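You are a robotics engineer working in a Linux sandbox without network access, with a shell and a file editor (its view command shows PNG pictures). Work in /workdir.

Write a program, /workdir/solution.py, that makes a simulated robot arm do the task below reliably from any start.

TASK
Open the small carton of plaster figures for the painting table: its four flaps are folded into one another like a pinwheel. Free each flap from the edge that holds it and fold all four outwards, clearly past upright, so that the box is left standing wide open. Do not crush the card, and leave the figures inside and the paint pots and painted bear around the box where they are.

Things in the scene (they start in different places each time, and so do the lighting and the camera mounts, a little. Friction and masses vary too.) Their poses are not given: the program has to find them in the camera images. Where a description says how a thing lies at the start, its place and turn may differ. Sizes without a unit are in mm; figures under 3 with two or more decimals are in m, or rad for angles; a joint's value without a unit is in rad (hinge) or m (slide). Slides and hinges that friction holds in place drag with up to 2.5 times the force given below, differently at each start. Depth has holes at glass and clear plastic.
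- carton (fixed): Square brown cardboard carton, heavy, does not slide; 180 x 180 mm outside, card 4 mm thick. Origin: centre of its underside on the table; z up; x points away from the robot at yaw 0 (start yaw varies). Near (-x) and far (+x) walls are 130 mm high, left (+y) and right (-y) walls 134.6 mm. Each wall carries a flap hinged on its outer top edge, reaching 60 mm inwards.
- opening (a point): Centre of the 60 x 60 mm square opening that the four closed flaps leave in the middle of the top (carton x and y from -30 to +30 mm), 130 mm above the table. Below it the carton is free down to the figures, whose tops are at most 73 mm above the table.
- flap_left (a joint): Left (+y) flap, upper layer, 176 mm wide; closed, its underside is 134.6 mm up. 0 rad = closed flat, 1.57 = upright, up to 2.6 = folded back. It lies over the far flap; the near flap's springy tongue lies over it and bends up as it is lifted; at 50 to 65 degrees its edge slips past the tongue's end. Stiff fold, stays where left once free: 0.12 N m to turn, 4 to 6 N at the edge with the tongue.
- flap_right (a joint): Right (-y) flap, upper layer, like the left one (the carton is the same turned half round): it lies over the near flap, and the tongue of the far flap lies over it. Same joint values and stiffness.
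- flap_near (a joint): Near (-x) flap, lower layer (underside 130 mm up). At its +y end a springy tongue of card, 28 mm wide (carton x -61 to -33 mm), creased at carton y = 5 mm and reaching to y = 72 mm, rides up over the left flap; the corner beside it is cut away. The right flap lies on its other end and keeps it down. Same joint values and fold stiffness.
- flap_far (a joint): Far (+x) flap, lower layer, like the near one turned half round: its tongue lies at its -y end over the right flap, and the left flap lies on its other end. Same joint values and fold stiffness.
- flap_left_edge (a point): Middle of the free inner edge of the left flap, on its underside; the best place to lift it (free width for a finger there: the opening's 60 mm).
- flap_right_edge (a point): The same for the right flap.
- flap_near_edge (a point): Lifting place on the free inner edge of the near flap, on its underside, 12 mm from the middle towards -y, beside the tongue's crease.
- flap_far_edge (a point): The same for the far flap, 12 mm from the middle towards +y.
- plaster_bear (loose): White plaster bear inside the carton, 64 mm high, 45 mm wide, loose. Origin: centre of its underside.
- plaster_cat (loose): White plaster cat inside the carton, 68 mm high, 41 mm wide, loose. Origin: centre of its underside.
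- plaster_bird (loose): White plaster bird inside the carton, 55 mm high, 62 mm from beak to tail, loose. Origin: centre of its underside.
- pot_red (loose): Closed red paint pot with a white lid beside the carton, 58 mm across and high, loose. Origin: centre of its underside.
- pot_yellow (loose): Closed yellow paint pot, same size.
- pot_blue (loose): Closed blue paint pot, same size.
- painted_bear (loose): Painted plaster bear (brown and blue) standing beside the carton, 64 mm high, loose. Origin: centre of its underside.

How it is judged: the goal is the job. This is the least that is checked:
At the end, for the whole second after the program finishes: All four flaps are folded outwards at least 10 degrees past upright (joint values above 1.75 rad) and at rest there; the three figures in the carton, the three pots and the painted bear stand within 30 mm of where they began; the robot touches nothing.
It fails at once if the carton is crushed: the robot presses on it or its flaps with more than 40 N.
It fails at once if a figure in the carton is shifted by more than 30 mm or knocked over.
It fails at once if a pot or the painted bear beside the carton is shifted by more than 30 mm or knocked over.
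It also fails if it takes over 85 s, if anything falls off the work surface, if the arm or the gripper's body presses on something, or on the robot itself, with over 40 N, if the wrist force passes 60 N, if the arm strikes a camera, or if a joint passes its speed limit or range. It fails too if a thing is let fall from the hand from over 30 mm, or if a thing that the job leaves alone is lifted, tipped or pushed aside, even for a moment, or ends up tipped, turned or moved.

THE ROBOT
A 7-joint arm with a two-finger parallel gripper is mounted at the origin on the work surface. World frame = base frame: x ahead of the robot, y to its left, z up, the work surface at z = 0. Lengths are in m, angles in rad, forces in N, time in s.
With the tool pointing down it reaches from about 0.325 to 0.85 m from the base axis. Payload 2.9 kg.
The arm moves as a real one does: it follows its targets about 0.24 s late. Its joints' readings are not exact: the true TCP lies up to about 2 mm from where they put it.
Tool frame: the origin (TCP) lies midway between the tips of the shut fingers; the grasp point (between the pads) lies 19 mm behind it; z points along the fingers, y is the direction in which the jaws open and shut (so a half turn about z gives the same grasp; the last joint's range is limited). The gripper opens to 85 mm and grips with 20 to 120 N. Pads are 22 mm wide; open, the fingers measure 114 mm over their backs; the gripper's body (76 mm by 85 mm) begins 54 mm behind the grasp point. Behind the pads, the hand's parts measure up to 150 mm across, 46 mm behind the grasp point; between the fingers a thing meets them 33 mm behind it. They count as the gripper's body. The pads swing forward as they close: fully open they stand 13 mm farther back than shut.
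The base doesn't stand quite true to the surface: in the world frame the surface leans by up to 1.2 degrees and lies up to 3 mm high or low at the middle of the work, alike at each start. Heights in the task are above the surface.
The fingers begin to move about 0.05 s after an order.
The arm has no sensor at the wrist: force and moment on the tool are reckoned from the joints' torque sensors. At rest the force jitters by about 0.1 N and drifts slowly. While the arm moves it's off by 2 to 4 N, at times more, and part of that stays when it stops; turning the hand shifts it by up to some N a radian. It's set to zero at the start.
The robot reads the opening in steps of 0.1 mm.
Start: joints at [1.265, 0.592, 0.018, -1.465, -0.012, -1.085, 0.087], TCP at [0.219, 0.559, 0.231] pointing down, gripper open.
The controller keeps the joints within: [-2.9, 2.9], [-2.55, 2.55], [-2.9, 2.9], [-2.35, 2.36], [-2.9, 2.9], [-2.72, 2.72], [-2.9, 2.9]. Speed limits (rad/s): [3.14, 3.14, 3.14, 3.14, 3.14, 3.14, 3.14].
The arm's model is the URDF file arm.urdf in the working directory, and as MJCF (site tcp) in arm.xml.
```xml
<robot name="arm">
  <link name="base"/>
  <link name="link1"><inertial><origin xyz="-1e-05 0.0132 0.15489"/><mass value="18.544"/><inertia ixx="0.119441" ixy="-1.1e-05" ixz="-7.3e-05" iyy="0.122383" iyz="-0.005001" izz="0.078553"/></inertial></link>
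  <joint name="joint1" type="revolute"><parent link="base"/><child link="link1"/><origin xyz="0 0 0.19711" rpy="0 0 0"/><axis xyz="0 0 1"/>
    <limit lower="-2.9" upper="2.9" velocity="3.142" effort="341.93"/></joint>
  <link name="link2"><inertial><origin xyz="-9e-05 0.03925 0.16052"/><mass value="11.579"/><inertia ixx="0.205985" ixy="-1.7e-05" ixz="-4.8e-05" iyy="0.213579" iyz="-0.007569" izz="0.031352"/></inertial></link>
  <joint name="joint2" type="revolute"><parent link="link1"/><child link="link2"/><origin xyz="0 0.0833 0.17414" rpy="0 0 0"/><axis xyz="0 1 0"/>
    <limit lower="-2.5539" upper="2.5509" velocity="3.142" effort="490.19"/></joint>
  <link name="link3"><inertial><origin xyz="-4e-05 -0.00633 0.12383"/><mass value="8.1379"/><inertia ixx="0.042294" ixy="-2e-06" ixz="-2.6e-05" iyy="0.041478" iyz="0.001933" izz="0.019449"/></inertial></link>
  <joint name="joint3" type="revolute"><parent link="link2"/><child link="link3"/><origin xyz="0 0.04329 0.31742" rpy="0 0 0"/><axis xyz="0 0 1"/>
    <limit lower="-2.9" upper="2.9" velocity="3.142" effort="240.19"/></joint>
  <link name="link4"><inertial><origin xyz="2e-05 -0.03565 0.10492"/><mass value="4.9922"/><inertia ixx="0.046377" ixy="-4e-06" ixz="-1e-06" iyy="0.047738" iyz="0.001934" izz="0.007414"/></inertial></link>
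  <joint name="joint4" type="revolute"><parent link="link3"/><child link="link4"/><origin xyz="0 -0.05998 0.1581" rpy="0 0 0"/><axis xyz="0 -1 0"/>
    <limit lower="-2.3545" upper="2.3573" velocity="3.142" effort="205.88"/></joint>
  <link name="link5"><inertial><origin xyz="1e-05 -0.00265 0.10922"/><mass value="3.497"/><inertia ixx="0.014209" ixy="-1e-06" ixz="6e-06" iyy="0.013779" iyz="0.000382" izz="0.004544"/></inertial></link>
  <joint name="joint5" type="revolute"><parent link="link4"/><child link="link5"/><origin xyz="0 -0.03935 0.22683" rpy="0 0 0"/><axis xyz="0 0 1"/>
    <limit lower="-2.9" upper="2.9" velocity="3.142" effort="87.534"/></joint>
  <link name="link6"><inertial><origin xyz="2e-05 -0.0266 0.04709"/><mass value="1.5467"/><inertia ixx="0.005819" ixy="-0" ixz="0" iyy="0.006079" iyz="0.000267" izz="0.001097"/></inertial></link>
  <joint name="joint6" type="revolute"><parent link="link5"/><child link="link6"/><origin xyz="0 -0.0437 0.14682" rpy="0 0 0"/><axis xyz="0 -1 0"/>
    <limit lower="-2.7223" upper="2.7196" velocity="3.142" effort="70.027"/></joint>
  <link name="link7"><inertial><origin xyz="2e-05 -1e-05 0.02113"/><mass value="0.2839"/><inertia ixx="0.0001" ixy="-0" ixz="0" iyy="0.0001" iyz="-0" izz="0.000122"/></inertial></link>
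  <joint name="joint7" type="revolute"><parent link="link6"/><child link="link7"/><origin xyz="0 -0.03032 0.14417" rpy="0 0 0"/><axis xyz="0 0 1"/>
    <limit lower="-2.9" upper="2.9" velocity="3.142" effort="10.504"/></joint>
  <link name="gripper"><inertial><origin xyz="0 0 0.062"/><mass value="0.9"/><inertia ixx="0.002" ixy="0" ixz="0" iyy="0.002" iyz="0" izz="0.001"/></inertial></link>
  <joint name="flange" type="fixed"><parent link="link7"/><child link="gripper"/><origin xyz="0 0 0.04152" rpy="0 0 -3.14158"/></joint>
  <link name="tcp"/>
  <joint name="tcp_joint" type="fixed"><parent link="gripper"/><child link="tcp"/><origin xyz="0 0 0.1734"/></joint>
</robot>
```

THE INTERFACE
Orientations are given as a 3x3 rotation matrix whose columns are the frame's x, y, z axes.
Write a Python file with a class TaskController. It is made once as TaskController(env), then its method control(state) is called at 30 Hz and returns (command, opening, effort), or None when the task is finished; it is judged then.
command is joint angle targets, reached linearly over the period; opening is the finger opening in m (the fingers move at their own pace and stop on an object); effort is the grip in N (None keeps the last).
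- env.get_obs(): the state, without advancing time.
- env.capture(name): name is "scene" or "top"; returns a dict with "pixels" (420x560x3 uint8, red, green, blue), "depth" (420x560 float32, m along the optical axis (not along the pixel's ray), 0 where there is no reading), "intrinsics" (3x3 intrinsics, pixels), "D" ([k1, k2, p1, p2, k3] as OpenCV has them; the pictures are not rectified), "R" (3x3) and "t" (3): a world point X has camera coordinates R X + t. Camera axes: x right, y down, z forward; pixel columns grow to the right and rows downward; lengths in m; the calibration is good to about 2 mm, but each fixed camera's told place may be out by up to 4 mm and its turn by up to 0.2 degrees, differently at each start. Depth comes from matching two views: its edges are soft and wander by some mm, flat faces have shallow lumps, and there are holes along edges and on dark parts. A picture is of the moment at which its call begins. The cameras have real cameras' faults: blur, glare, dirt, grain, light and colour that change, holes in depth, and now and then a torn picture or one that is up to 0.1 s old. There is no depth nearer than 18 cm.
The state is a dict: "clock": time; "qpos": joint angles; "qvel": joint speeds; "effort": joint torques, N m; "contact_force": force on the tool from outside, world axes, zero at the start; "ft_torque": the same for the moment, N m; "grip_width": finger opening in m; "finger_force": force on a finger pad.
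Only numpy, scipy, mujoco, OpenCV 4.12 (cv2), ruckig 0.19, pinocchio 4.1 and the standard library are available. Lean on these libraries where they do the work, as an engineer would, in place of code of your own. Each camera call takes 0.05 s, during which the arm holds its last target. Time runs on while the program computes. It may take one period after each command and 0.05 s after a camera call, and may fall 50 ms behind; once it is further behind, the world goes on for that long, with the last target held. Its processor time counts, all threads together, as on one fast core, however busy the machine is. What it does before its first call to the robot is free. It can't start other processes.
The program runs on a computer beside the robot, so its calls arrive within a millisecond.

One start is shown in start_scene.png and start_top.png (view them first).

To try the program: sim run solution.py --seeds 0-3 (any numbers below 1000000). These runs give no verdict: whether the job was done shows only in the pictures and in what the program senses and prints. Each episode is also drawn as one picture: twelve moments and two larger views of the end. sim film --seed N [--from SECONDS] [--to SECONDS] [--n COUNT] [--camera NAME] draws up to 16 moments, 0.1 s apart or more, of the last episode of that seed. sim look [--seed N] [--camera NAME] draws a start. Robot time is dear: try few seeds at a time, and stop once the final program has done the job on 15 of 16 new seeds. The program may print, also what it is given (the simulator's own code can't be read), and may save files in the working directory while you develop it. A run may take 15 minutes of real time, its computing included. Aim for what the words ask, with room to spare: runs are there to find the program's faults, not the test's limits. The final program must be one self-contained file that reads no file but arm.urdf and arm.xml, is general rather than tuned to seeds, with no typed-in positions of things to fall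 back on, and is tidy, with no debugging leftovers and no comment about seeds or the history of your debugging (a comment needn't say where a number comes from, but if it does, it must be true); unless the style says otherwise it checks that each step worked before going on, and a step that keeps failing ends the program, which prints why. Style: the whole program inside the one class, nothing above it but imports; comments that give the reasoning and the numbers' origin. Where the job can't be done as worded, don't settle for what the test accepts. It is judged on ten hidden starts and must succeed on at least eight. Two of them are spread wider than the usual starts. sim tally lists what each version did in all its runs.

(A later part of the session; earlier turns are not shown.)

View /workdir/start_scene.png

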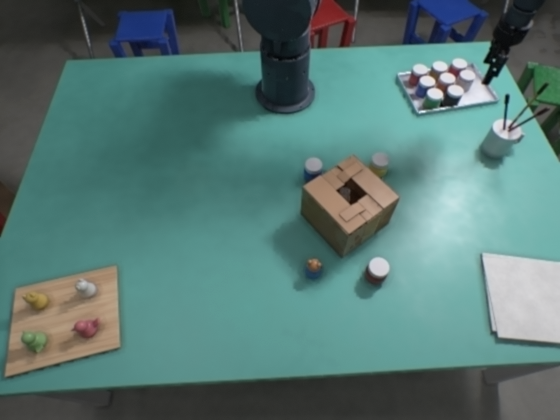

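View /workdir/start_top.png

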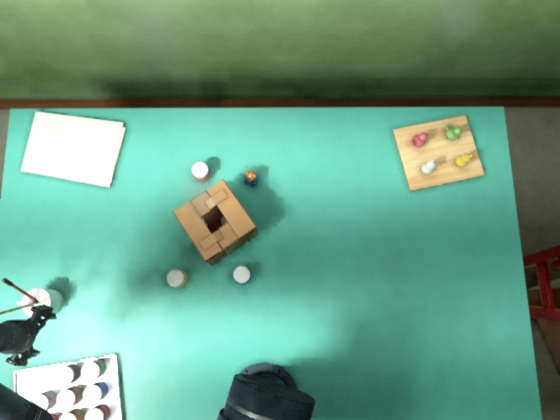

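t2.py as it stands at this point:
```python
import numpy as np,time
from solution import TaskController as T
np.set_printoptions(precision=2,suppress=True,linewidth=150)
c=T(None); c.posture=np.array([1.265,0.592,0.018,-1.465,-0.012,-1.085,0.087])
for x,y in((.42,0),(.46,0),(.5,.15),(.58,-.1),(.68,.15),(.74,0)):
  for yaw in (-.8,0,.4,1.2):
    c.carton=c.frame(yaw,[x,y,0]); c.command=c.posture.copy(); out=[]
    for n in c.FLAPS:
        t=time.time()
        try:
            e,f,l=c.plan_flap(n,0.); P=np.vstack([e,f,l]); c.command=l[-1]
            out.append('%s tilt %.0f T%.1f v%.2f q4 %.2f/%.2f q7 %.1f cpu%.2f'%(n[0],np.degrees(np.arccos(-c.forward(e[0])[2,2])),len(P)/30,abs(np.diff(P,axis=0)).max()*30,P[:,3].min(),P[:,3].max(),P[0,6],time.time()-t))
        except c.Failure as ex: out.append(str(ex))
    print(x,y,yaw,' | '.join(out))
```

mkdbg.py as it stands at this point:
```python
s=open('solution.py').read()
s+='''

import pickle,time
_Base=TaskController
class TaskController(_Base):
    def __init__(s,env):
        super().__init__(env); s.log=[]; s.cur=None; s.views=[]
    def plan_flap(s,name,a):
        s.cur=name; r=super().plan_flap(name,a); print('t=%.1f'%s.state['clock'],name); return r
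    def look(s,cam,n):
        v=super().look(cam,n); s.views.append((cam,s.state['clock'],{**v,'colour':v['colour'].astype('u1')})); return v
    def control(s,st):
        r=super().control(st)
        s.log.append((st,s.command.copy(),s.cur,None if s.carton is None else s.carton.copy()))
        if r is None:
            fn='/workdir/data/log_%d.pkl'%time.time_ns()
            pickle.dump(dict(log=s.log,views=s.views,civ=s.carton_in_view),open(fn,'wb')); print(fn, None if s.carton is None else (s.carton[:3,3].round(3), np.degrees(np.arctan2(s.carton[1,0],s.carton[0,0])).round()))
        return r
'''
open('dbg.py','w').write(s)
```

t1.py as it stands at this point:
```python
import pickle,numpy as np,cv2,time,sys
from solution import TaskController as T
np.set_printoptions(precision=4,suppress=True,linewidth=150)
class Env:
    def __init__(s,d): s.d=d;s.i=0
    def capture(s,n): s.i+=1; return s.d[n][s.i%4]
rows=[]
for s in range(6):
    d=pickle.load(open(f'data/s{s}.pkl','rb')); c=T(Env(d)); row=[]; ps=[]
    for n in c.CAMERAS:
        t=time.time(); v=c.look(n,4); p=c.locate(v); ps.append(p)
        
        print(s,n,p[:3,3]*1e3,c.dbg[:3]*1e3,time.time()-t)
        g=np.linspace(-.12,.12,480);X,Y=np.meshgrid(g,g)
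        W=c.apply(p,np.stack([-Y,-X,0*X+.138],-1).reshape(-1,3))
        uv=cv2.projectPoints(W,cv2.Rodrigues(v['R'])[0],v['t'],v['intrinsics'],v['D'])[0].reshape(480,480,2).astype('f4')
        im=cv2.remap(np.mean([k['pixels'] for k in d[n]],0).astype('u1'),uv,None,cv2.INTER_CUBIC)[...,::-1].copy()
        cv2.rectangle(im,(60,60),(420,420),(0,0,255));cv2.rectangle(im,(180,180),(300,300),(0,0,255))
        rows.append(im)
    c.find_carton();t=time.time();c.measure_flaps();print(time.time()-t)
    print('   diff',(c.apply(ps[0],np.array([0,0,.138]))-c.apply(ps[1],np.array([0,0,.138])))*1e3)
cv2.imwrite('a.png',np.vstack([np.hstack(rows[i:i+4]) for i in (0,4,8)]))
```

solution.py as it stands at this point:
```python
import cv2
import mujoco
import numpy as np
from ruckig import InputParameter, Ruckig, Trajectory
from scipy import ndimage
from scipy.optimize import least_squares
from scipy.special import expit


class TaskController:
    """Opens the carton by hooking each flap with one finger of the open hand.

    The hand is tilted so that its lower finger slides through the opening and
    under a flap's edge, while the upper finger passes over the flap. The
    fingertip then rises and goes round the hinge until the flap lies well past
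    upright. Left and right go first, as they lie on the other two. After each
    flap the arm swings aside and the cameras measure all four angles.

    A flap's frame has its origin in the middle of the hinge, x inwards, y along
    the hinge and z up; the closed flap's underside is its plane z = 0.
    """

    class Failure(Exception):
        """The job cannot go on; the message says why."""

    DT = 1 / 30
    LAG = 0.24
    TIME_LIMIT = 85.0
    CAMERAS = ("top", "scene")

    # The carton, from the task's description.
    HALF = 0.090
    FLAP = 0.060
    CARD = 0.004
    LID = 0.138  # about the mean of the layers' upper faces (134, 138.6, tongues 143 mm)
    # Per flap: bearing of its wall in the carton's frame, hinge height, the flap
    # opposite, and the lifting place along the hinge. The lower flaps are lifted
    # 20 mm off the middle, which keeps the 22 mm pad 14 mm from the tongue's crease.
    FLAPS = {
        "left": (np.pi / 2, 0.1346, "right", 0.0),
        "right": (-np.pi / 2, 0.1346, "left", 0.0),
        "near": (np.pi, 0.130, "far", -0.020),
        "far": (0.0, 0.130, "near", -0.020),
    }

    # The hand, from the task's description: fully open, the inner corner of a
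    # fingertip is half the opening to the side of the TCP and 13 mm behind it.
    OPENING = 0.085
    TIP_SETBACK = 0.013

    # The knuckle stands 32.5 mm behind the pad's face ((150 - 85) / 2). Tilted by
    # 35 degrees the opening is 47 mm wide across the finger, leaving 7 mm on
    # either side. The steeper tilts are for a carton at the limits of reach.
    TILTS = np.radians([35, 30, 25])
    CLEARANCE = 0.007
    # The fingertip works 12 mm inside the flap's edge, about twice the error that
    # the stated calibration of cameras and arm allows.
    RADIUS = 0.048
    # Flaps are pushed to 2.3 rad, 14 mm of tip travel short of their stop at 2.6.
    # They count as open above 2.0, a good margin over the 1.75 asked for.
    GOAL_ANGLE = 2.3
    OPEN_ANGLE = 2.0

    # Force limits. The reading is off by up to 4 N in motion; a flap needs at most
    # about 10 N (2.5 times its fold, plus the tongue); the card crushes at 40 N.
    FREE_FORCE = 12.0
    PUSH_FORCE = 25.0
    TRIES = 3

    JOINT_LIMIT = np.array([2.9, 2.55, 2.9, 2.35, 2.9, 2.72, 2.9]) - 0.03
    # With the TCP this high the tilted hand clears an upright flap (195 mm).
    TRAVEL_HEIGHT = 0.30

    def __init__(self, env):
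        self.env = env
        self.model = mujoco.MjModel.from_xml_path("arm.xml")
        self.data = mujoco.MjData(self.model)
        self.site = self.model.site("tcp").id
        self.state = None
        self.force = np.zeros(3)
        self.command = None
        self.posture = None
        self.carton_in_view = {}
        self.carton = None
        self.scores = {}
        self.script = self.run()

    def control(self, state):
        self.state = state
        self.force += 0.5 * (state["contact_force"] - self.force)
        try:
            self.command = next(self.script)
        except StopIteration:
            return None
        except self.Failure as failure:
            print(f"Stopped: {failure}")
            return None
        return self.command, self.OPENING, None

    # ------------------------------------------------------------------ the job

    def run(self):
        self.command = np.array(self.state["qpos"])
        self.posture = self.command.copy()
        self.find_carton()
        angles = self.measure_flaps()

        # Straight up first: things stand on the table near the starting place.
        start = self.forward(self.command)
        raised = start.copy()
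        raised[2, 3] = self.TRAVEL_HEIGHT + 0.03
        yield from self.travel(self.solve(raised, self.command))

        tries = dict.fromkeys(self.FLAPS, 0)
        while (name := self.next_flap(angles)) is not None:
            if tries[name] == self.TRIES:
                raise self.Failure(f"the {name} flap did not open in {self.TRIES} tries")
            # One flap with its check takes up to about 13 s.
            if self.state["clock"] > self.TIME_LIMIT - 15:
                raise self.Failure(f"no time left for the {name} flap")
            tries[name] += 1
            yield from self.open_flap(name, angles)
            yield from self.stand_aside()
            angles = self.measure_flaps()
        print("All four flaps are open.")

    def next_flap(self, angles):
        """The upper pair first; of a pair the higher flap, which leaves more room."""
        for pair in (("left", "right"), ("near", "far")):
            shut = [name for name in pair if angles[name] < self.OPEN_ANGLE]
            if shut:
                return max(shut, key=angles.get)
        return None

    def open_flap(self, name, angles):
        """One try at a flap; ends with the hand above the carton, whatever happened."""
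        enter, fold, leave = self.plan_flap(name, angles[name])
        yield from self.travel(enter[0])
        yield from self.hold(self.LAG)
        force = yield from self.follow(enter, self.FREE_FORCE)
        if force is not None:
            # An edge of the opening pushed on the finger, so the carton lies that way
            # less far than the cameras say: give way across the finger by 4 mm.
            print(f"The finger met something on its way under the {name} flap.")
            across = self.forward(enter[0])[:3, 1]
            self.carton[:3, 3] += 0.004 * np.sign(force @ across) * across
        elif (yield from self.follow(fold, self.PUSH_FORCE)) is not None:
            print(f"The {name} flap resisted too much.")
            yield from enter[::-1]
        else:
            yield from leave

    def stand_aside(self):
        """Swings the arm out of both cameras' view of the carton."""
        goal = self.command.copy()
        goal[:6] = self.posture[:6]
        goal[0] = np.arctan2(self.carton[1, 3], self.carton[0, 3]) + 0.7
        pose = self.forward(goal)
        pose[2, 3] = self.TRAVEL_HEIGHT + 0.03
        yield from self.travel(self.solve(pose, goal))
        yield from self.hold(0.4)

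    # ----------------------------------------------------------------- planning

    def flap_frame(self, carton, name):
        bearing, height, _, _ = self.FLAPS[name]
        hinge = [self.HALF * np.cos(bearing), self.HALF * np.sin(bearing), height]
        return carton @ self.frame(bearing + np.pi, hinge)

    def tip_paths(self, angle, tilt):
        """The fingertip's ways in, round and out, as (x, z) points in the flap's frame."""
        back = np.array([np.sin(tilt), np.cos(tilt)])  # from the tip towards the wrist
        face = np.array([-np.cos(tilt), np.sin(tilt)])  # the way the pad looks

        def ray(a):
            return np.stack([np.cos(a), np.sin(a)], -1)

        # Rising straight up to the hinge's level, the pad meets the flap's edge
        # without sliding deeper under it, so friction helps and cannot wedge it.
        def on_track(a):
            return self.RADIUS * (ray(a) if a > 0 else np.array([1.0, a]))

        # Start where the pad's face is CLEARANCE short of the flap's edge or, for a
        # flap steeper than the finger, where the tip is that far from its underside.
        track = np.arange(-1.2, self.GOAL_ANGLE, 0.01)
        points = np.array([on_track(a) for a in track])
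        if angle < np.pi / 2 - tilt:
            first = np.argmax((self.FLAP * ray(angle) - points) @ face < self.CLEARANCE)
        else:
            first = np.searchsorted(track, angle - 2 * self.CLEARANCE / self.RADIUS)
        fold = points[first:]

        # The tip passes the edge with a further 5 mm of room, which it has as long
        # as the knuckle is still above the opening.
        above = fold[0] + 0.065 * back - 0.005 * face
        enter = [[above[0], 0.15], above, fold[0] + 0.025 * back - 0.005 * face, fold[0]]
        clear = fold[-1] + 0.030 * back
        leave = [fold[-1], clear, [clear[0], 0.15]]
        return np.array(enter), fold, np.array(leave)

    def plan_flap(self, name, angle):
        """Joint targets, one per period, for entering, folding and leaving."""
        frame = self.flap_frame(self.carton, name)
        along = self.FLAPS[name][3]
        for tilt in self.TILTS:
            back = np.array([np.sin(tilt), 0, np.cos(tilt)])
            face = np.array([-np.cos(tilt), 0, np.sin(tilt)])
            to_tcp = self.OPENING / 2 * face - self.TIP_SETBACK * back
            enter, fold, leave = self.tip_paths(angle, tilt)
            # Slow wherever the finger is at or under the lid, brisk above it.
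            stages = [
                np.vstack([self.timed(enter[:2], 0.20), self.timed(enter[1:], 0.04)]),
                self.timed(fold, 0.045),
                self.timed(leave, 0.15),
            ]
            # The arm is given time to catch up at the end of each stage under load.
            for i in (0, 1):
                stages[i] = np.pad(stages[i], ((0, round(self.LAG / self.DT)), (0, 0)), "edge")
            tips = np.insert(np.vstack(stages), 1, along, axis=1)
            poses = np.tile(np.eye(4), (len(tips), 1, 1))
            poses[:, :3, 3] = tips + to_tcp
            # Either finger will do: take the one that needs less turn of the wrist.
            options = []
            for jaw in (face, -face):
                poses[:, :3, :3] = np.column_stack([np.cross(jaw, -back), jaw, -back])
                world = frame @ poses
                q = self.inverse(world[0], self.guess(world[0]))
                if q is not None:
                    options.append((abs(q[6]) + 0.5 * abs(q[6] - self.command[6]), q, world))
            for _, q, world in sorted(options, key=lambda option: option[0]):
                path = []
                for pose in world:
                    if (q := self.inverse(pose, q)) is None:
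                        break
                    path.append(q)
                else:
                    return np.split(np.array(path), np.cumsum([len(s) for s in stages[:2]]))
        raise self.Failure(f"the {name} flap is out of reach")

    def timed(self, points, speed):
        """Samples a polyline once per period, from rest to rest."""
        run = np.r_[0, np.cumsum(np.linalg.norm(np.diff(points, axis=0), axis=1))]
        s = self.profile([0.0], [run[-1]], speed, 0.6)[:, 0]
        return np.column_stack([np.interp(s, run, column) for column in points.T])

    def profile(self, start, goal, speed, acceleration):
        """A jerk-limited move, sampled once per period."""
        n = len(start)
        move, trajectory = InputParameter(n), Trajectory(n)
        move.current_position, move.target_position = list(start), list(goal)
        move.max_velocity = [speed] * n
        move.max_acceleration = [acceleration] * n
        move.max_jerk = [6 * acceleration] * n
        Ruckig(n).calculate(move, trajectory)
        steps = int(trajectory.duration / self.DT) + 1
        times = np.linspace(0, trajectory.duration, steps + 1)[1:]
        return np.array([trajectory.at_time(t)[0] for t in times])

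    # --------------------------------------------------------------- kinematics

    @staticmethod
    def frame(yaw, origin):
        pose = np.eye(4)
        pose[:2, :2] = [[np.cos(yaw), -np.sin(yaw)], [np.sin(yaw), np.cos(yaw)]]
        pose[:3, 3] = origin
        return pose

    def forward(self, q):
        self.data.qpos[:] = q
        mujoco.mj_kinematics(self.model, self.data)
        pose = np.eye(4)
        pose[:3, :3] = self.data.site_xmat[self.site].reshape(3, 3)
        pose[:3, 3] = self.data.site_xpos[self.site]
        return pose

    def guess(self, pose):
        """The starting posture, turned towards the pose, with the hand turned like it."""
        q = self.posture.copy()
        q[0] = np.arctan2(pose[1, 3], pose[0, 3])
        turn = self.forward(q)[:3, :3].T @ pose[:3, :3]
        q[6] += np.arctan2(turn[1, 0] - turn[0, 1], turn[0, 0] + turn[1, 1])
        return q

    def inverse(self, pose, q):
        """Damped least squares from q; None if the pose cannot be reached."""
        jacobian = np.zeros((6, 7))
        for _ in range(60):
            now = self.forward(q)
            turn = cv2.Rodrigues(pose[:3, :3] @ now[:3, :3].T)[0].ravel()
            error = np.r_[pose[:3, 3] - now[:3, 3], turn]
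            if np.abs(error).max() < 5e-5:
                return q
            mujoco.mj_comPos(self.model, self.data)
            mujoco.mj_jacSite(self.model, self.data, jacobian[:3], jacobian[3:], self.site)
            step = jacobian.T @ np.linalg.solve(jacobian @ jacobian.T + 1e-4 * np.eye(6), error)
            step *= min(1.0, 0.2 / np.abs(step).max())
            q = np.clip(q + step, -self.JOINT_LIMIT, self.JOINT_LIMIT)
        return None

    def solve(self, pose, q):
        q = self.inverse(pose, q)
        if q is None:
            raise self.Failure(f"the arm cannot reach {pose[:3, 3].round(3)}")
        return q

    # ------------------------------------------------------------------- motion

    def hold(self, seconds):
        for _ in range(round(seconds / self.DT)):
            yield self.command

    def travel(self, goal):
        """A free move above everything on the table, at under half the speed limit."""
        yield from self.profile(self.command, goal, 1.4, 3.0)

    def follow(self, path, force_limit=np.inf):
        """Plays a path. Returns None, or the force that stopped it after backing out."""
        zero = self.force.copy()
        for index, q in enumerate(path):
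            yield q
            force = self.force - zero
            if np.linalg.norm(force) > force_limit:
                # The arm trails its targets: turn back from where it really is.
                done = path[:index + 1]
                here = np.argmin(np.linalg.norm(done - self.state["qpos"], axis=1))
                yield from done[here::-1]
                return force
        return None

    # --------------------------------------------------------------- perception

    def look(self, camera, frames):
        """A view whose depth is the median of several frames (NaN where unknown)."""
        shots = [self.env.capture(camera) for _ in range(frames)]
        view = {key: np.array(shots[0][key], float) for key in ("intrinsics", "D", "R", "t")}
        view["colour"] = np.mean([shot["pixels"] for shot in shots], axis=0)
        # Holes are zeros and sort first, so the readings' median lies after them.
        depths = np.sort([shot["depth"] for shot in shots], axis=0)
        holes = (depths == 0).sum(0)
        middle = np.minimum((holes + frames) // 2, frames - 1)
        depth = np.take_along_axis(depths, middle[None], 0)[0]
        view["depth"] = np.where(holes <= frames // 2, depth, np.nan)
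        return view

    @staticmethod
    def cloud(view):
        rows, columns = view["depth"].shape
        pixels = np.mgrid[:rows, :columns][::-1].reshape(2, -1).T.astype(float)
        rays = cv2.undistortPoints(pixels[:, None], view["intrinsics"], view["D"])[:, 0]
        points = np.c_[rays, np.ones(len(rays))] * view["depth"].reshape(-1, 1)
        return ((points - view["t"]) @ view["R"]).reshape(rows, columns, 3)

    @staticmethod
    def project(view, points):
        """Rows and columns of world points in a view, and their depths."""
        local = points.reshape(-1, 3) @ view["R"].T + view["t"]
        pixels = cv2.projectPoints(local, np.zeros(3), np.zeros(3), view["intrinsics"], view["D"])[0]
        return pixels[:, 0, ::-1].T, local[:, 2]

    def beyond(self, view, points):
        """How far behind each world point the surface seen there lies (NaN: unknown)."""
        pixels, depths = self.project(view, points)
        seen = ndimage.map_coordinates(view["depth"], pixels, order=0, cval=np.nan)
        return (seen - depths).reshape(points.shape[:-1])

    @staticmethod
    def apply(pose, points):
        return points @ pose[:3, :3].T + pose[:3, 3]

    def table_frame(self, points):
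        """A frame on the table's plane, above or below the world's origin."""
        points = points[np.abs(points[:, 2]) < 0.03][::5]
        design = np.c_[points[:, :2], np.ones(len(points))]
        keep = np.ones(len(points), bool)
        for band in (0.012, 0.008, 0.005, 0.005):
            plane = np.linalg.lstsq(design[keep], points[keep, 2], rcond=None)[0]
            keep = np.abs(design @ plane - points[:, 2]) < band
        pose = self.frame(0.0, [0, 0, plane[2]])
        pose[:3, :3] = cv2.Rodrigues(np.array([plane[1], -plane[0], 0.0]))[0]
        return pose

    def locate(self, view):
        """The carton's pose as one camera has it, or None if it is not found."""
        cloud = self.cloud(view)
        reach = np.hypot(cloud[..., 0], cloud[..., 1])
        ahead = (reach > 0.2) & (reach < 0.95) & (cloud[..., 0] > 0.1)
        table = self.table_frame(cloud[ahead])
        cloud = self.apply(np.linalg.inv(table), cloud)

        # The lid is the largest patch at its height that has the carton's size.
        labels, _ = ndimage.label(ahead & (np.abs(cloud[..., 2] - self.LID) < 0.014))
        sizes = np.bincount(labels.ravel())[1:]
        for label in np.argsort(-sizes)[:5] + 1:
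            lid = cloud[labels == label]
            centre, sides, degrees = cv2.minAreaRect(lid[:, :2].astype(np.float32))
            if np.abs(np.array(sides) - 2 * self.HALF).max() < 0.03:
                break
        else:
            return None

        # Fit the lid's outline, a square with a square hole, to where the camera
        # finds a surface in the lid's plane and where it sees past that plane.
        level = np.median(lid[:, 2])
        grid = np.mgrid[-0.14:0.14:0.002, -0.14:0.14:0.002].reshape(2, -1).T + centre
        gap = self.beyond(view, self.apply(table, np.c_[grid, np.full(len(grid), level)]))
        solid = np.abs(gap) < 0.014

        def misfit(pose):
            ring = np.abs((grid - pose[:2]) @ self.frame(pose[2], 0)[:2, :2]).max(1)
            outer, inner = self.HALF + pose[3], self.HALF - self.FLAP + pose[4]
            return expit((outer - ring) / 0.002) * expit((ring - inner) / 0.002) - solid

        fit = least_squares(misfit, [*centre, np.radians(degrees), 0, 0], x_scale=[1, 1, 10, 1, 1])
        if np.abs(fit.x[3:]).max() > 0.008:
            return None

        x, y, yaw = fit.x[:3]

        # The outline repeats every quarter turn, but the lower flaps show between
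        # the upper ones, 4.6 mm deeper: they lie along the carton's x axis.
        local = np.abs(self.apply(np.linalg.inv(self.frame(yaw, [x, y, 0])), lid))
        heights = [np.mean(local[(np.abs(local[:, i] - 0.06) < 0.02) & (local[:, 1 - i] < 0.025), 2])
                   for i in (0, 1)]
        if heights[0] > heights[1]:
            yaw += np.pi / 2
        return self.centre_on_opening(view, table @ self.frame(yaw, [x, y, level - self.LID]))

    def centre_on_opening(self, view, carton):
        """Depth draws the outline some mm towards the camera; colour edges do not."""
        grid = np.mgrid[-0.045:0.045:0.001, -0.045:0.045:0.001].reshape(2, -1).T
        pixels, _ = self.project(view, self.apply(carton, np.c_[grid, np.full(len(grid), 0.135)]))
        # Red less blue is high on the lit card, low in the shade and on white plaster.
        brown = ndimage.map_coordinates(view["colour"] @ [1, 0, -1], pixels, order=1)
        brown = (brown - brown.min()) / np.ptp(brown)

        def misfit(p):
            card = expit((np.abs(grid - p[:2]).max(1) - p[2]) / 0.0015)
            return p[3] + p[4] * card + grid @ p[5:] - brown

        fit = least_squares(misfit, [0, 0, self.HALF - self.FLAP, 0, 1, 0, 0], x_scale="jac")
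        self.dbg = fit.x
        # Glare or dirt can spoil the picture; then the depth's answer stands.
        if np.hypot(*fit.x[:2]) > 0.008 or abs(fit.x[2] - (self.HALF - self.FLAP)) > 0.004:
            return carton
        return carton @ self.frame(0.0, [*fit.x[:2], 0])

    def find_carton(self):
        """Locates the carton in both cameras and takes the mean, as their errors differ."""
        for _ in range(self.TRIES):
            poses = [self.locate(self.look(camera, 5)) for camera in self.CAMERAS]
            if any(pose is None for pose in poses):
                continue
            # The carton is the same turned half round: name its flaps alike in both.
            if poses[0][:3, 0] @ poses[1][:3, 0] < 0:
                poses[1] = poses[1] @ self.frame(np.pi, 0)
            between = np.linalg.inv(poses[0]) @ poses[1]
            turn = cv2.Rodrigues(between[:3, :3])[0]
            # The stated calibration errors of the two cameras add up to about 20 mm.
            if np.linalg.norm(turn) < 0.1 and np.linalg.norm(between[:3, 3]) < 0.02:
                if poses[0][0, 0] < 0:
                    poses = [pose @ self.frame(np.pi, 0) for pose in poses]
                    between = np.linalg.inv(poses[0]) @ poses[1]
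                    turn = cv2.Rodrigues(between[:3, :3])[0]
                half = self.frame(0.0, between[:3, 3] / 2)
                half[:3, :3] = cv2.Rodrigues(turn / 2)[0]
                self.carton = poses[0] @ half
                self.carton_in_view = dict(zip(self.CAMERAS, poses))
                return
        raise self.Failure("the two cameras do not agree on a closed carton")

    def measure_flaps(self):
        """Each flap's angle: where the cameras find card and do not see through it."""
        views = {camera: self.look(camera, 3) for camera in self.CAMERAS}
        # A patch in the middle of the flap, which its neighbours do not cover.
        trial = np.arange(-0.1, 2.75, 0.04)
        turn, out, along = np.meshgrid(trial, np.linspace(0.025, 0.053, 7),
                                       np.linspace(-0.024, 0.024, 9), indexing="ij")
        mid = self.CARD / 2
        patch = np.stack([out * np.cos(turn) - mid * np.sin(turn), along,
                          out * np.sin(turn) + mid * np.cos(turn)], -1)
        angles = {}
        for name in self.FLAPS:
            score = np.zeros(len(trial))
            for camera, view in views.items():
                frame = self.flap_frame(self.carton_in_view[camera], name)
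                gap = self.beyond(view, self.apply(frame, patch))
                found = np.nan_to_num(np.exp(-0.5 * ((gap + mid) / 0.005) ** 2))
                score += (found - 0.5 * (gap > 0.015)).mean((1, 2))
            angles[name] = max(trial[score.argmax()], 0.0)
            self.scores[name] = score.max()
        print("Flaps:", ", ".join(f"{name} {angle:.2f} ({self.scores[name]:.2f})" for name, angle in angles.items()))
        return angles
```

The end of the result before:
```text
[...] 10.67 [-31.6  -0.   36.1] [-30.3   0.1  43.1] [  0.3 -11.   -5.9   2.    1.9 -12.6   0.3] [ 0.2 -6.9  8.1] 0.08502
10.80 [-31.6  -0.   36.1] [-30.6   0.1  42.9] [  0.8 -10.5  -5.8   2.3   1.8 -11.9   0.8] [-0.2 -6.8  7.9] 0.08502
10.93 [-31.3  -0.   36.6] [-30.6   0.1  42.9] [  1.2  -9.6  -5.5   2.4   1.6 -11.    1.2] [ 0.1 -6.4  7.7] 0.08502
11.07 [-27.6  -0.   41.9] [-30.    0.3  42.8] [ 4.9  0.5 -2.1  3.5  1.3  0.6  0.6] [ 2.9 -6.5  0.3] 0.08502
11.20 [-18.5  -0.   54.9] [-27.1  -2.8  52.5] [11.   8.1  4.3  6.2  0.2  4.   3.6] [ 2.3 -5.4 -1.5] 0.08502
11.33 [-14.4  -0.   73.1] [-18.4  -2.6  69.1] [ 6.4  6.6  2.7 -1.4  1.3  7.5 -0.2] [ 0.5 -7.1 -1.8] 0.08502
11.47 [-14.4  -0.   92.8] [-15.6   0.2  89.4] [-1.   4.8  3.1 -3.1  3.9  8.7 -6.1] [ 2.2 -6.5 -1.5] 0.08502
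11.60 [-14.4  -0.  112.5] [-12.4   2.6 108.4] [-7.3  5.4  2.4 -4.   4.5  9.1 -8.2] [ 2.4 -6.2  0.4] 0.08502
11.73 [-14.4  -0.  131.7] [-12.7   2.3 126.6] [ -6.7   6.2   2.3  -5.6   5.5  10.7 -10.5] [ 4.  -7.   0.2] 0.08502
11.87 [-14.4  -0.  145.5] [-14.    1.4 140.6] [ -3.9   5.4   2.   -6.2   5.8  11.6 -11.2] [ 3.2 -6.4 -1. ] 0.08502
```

```bash
cd /workdir; python - <<'E'
s=open('solution.py').read()
def rep(a,b):
    global s
    assert s.count(a)==1,a
    s=s.replace(a,b)
rep('''    # The fingertip works 12 mm inside the flap's edge, about twice the error that
    # the stated calibration of cameras and arm allows.
    RADIUS = 0.048
    # Flaps are pushed to 2.3 rad, 14 mm of tip travel short of their stop at 2.6.
    # They count as open above 2.0, a good margin over the 1.75 asked for.
    GOAL_ANGLE = 2.3
''','''    # The fingertip's distance from the hinge. It lifts 12 mm inside the flap's edge,
    # well over the few mm of camera and arm error. Near upright it moves in by 7 mm
    # more, since the joints stick as they reverse and the tip was measured to ride
    # that much high there.
    LIFT_RADIUS = 0.048
    PUSH_RADIUS = 0.041
    # The tip aims at 2.35 rad, 10 mm of travel short of the flaps' stop at 2.6.
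    # They count as open above 2.0, a good margin over the 1.75 asked for.
    GOAL_ANGLE = 2.35
''')
rep('''        def on_track(a):
            return self.RADIUS * (ray(a) if a > 0 else np.array([1.0, a]))
''','''        # The radius shrinks only once the flap lies nearly along the finger.
        def on_track(a):
            radius = np.interp(a, [0.7, 1.5], [self.LIFT_RADIUS, self.PUSH_RADIUS])
            return radius * (ray(a) if a > 0 else np.array([1.0, a]))
''')
rep("2 * self.CLEARANCE / self.RADIUS","2 * self.CLEARANCE / self.PUSH_RADIUS")
rep("flap steeper than the finger, where the tip is that far from its underside.","flap steeper than the finger, where the tip is twice that from its underside.")
rep("            return np.stack([np.cos(a), np.sin(a)], -1)","            return np.array([np.cos(a), np.sin(a)])")
rep('''                path = []
                for pose in world:
                    if (q := self.inverse(pose, q)) is None:
                        break
                    path.append(q)
                else:
                    return np.split(np.array(path), np.cumsum([len(s) for s in stages[:2]]))
        raise self.Failure(f"the {name} flap is out of reach")
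''','''                if (path := self.joint_path(world, q)) is not None:
                    return np.split(path, np.cumsum([len(stage) for stage in stages[:2]]))
        raise self.Failure(f"the {name} flap is out of reach")

    def joint_path(self, poses, q):
        """Joint targets for poses a period apart; None if out of reach or too fast."""
        path = [q]
        for pose in poses:
            q = self.inverse(pose, path[-1])
            if q is None or np.abs(q - path[-1]).max() > self.JOINT_SPEED * self.DT:
                return None
            path.append(q)
        return np.array(path[1:])
''')
rep("    # With the TCP this high the tilted hand clears an upright flap (195 mm).\n    TRAVEL_HEIGHT = 0.30\n",
"    JOINT_SPEED = 1.5  # under half the arm's limit\n    # Between flaps the hand stays far above an upright flap (195 mm) and the table's things.\n    TRAVEL_HEIGHT = 0.33\n")
s=s.replace("self.TRAVEL_HEIGHT + 0.03","self.TRAVEL_HEIGHT")
rep('''"""A free move above everything on the table, at under half the speed limit."""
        yield from self.profile(self.command, goal, 1.4, 3.0)''','''"""A joint move between two places above everything on the table."""
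        yield from self.profile(self.command, goal, self.JOINT_SPEED, 3.0)''')
rep("        self.dbg = fit.x\n","")
rep("        self.scores = {}\n","")
rep('''        start = self.forward(self.command)
        raised = start.copy()
''','''        raised = self.forward(self.command)
''')
rep('''        self.force += 0.5''','''        # Light smoothing, so that one noisy sample does not stop a move.
        self.force += 0.5''')
rep('''        goal[0] = np.arctan2(self.carton''','''        # At 0.7 rad the arm passes some 0.35 m to the side of the carton.
        goal[0] = np.arctan2(self.carton''')
rep('''            # An edge of the opening pushed on the finger, so the carton lies that way
            # less far than the cameras say: give way across the finger by 4 mm.
''','''            # An edge of the opening was not where the cameras put it. The next try
            # gives way to the force by 4 mm (about half the clearance) across the finger.
''')
rep('''        # as the knuckle is still above the opening.
''','''        # as the knuckle is still above the opening. Both ways end 150 mm above the
        # hinge, 90 mm over an upright flap.
''')
rep('''        # Glare or dirt can spoil the picture; then the depth's answer stands.
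''','''        # Glare or dirt can spoil the picture: if the hole has the wrong size or is
        # further off than the depth's bias (measured up to 6 mm), the depth's answer stands.
''')
rep("        x, y, yaw = fit.x[:3]\n","        x, y, yaw = fit.x[:3]\n")
rep("            return None\n\n        x, y, yaw" if "            return None\n\n        x, y, yaw" in s else "@@","            return None\n        x, y, yaw")
rep('''        def misfit(pose):
            ring = np.abs((grid - pose[:2]) @ self.frame(pose[2], 0)[:2, :2]).max(1)
            outer, inner = self.HALF + pose[3], self.HALF - self.FLAP + pose[4]
''','''        # Depth loses some mm along edges, so both squares' sizes may give a little.
        def misfit(p):
            ring = np.abs((grid - p[:2]) @ self.frame(p[2], 0)[:2, :2]).max(1)
            outer, inner = self.HALF + p[3], self.HALF - self.FLAP + p[4]
''')
rep("if np.abs(fit.x[3:]).max() > 0.008:","if np.abs(fit.x[3:]).max() > 0.010:")
rep('''        return self.centre_on_opening(view, table @''','''        # It is the same turned half round, so let x be the way away from the robot.
        yaw = (yaw + np.pi / 2) % np.pi - np.pi / 2
        return self.centre_on_opening(view, table @''')
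a=s.index("    def find_carton")
s=s[:a]+'''    def find_carton(self):
        """Locates the carton in each camera and takes the mean, as their errors differ."""
        for tries_left in reversed(range(self.TRIES)):
            poses = {camera: self.locate(self.look(camera, 5)) for camera in self.CAMERAS}
            poses = {camera: pose for camera, pose in poses.items() if pose is not None}
            # One camera alone is less exact, and is made do with only at the last try.
            if len(poses) < (2 if tries_left else 1):
                continue
            first = next(iter(poses.values()))
            for camera, pose in poses.items():
                if first[:3, 0] @ pose[:3, 0] < 0:
                    poses[camera] = pose @ self.frame(np.pi, 0)
            mean = np.mean(list(poses.values()), axis=0)
            # By the stated calibration each camera is good to about 10 mm at this distance.
            spread = np.abs(mean - first)
            if spread[:3, 3].max() < 0.010 and spread[:3, :3].max() < 0.05:
                mean[:3, :3] = Rotation.from_matrix(mean[:3, :3]).as_matrix()
                self.carton, self.carton_in_view = mean, poses
                return
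        raise self.Failure("the cameras do not find, or do not agree on, a closed carton")

    def measure_flaps(self):
        """All four flaps' angles, by name."""
        for _ in range(self.TRIES):
            views = {camera: self.look(camera, 3) for camera in self.carton_in_view}
            angles = {name: self.flap_angle(name, views) for name in self.FLAPS}
            if None not in angles.values():
                print("Flaps:", ", ".join(f"{name} {angle:.2f}" for name, angle in angles.items()))
                return angles
        unseen = [name for name, angle in angles.items() if angle is None]
        raise self.Failure(f"the cameras cannot make out these flaps: {', '.join(unseen)}")

    def flap_angle(self, name, views):
        """The angle at which the cameras find card and do not see through it, or None."""
        # A patch in the middle of the flap, which its neighbours do not cover, tried
        # at every angle of the hinge's range.
        trial = np.arange(0.0, 2.7, 0.04)
        turn, out, along = np.meshgrid(trial, np.linspace(0.025, 0.053, 7),
                                       np.linspace(-0.024, 0.024, 9), indexing="ij")
        mid = self.CARD / 2
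        patch = np.stack([out * np.cos(turn) - mid * np.sin(turn), along,
                          out * np.sin(turn) + mid * np.cos(turn)], -1)
        # Each camera is read against its own view of the carton: its error drops out.
        score = np.zeros(len(trial))
        for camera, view in views.items():
            frame = self.flap_frame(self.carton_in_view[camera], name)
            gap = self.beyond(view, self.apply(frame, patch))
            found = np.nan_to_num(np.exp(-0.5 * ((gap + mid) / 0.005) ** 2))
            score += (found - 0.5 * (gap > 0.015)).mean((1, 2)) / len(views)
        # A flap in plain view scores 0.6 to 0.9, empty air less than 0, and a flap
        # seen edge on in between. Only a good view may call a flap open.
        angle = trial[score.argmax()]
        return angle if score.max() > (0.25 if angle >= self.OPEN_ANGLE else 0.0) else None
'''
rep("from scipy.special import expit\n","from scipy.spatial.transform import Rotation\nfrom scipy.special import expit\n")
open('solution.py','w').write(s)
E
sed -i 's/c.dbg\[:3\]\*1e3,//' t1.py; python t1.py | grep -E "Flaps|diff"; python t2.py | cut -c1-230 | grep -E "reach|tilt (25|30)"
python - <<'E'
import pickle,numpy as np,glob
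from solution import TaskController as T
c=T(None); d=pickle.load(open(glob.glob('data/log*')[0],'rb'))
for cam,t,v in d['views'][:2]:
    P=c.cloud(v); m=(P[...,1]>.3)&(P[...,0]>.28)&(P[...,0]<.95)&(P[...,2]>.1)&(P[...,2]<.4); print(cam,np.percentile(P[m],[5,50,95,100],axis=0).round(2))
E
python mkdbg.py
cat dbg.py > fault.py; cat >> fault.py <<'E'

_B2=TaskController
class TaskController(_B2):
    cut={'left':1.6,'right':0.7}
    def __init__(s,env):
        super().__init__(env); s.seen=set()
    def tip_paths(s,a,t):
        s.GOAL_ANGLE=2.35 if s.cur in s.seen else s.cut.get(s.cur,2.35)
        r=super().tip_paths(a,t); s.seen.add(s.cur); return r
E
sim run fault.py --seeds 5
```

```text
Flaps: left 0.00, right 0.00, near 0.04, far 0.04
   diff [ 8.0649  2.9221 -1.5952]
Flaps: left 0.00, right 0.00, near 0.04, far 0.04
   diff [-3.7014  5.2831  2.6452]
Flaps: left 0.00, right 0.00, near 0.04, far 0.00
   diff [ 3.8156 -1.0006  0.5444]
Flaps: left 0.00, right 0.00, near 0.04, far 0.00
   diff [-0.1188 -3.8363 -1.792 ]
Flaps: left 0.00, right 0.04, near 0.04, far 0.04
   diff [-1.318   0.7985 -7.562 ]
Flaps: left 0.00, right 0.00, near 0.04, far 0.04
   diff [-2.5561  0.0559  2.9243]
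0.42 0 0 l tilt 35 T8.0 v0.42 q4 -2.00/-1.81 q7 -0.5 cpu0.02 | r tilt 35 T8.0 v0.50 q4 -2.11/-1.91 q7 0.7 cpu0.02 | n tilt 35 T8.0 v0.43 q4 -1.96/-1.52 q7 1.6 cpu0.02 | f tilt 25 T8.3 v0.68 q4 -2.32/-1.96 q7 1.9 cpu0.03
0.42 0 0.4 l tilt 35 T8.0 v0.42 q4 -1.97/-1.69 q7 -0.7 cpu0.02 | r tilt 35 T8.0 v0.63 q4 -2.21/-2.05 q7 0.5 cpu0.02 | n tilt 35 T8.0 v0.42 q4 -1.96/-1.55 q7 1.4 cpu0.02 | f tilt 30 T8.1 v1.45 q4 -2.31/-1.89 q7 0.9 cpu0.02
0.42 0 1.2 l tilt 35 T8.0 v0.43 q4 -1.95/-1.53 q7 -1.2 cpu0.02 | r tilt 25 T8.3 v0.77 q4 -2.29/-2.00 q7 -0.7 cpu0.04 | n tilt 35 T8.0 v0.44 q4 -2.02/-1.74 q7 0.8 cpu0.02 | f tilt 35 T8.0 v0.52 q4 -2.13/-1.97 q7 -0.3 cpu0.02
0.46 0 0 l tilt 35 T8.0 v0.40 q4 -1.91/-1.72 q7 -0.5 cpu0.02 | r tilt 35 T8.0 v0.46 q4 -2.00/-1.81 q7 0.6 cpu0.02 | n tilt 35 T8.0 v0.41 q4 -1.85/-1.40 q7 1.6 cpu0.02 | f tilt 30 T8.1 v0.67 q4 -2.30/-1.96 q7 1.9 cpu0.03
0.46 0 0.4 l tilt 35 T8.0 v0.40 q4 -1.87/-1.59 q7 -0.7 cpu0.02 | r tilt 35 T8.0 v0.56 q4 -2.11/-1.95 q7 0.4 cpu0.02 | n tilt 35 T8.0 v0.41 q4 -1.86/-1.42 q7 1.4 cpu0.02 | f tilt 30 T8.1 v0.98 q4 -2.25/-1.81 q7 0.9 cpu0.02
0.68 0.15 -0.8 l tilt 35 T8.0 v0.38 q4 -1.67/-1.28 q7 0.7 cpu0.02 | r tilt 30 T8.1 v0.47 q4 -1.20/-0.47 q7 1.2 cpu0.02 | n tilt 35 T8.0 v0.36 q4 -1.20/-0.73 q7 -0.5 cpu0.02 | f tilt 35 T8.0 v0.37 q4 -1.44/-1.21 q7 -0.0 cpu0.02
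0.68 0.15 0.4 l tilt 35 T8.0 v0.33 q4 -1.19/-0.91 q7 -0.2 cpu0.02 | r tilt 35 T8.0 v0.35 q4 -1.34/-1.19 q7 0.3 cpu0.02 | n tilt 25 T8.3 v0.44 q4 -1.27/-0.59 q7 1.5 cpu0.05 | f tilt 35 T8.0 v0.43 q4 -1.77/-1.34 q7 1.3 cpu0.02
0.74 0 -0.8 l tilt 35 T8.0 v0.34 q4 -1.45/-1.10 q7 0.5 cpu0.02 | r tilt 30 T8.1 v1.27 q4 -1.19/-0.42 q7 1.0 cpu0.02 | n tilt 35 T8.0 v1.11 q4 -1.12/-0.36 q7 -0.5 cpu0.02 | f tilt 35 T8.0 v0.38 q4 -1.40/-1.08 q7 -0.2 cpu0.02
0.74 0 0 l tilt 35 T8.0 v0.33 q4 -1.04/-0.84 q7 -0.1 cpu0.02 | r tilt 35 T8.0 v0.34 q4 -1.09/-0.88 q7 0.4 cpu0.02 | n tilt 25 T8.3 v1.42 q4 -1.20/-0.36 q7 -1.4 cpu0.03 | f tilt 35 T8.0 v0.42 q4 -1.62/-1.19 q7 -1.4 cpu0.01
0.74 0 0.4 l tilt 35 T8.0 v0.42 q4 -0.97/-0.43 q7 -0.3 cpu0.02 | r tilt 35 T8.0 v0.35 q4 -1.28/-1.06 q7 0.1 cpu0.02 | n tilt 25 T8.3 v1.25 q4 -1.23/-0.41 q7 1.4 cpu0.03 | f tilt 35 T8.0 v0.39 q4 -1.62/-1.18 q7 1.0 cpu0.01
0.74 0 1.2 the left flap is out of reach | r tilt 35 T8.0 v0.43 q4 -1.57/-1.19 q7 -0.8 cpu0.01 | n tilt 30 T8.1 v0.46 q4 -0.97/-0.43 q7 0.5 cpu0.02 | f tilt 35 T8.0 v0.32 q4 -1.29/-1.10 q7 0.1 cpu0.02
top [[0.28 0.53 0.1 ]
 [0.3  0.67 0.13]
 [0.36 0.71 0.33]
 [0.37 0.72 0.34]]
scene [[0.28 0.6  0.1 ]
 [0.29 0.67 0.11]
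 [0.31 0.7  0.21]
 [0.33 0.71 0.29]]
seed 5: ran (65.48 s, 0.22 s of it while the program computed)
  peaks (forces smoothed over 0.04 s; joint_speed as a share of its limit): {'wrist_N': 8.56, 'joint_speed': 0.48}
  printed:
    Flaps: left 0.00, right 0.00, near 0.04, far 0.04
    t=1.8 left
    Flaps: left 1.48, right 0.00, near 0.00, far 0.04
    t=12.5 left
    Flaps: left 2.24, right 0.00, near 0.04, far 0.04
    t=21.9 right
    Flaps: left 2.24, right 1.00, near 0.00, far 0.00
    t=31.2 right
    Flaps: left 2.28, right 2.24, near 0.04, far 0.00
    t=40.4 near
    Flaps: left 2.24, right 2.20, near 2.28, far 0.00
    t=52.3 far
    Flaps: left 2.28, right 2.24, near 2.28, far 2.20
    All four flaps are open.
    /workdir/data/log_1799222566056993664.pkl (array([0.509, 0.147, 0.001]), np.float64(-11.0))
seed 5 drawn, picture: /workdir/pics/film_8_5.png
1 run
```

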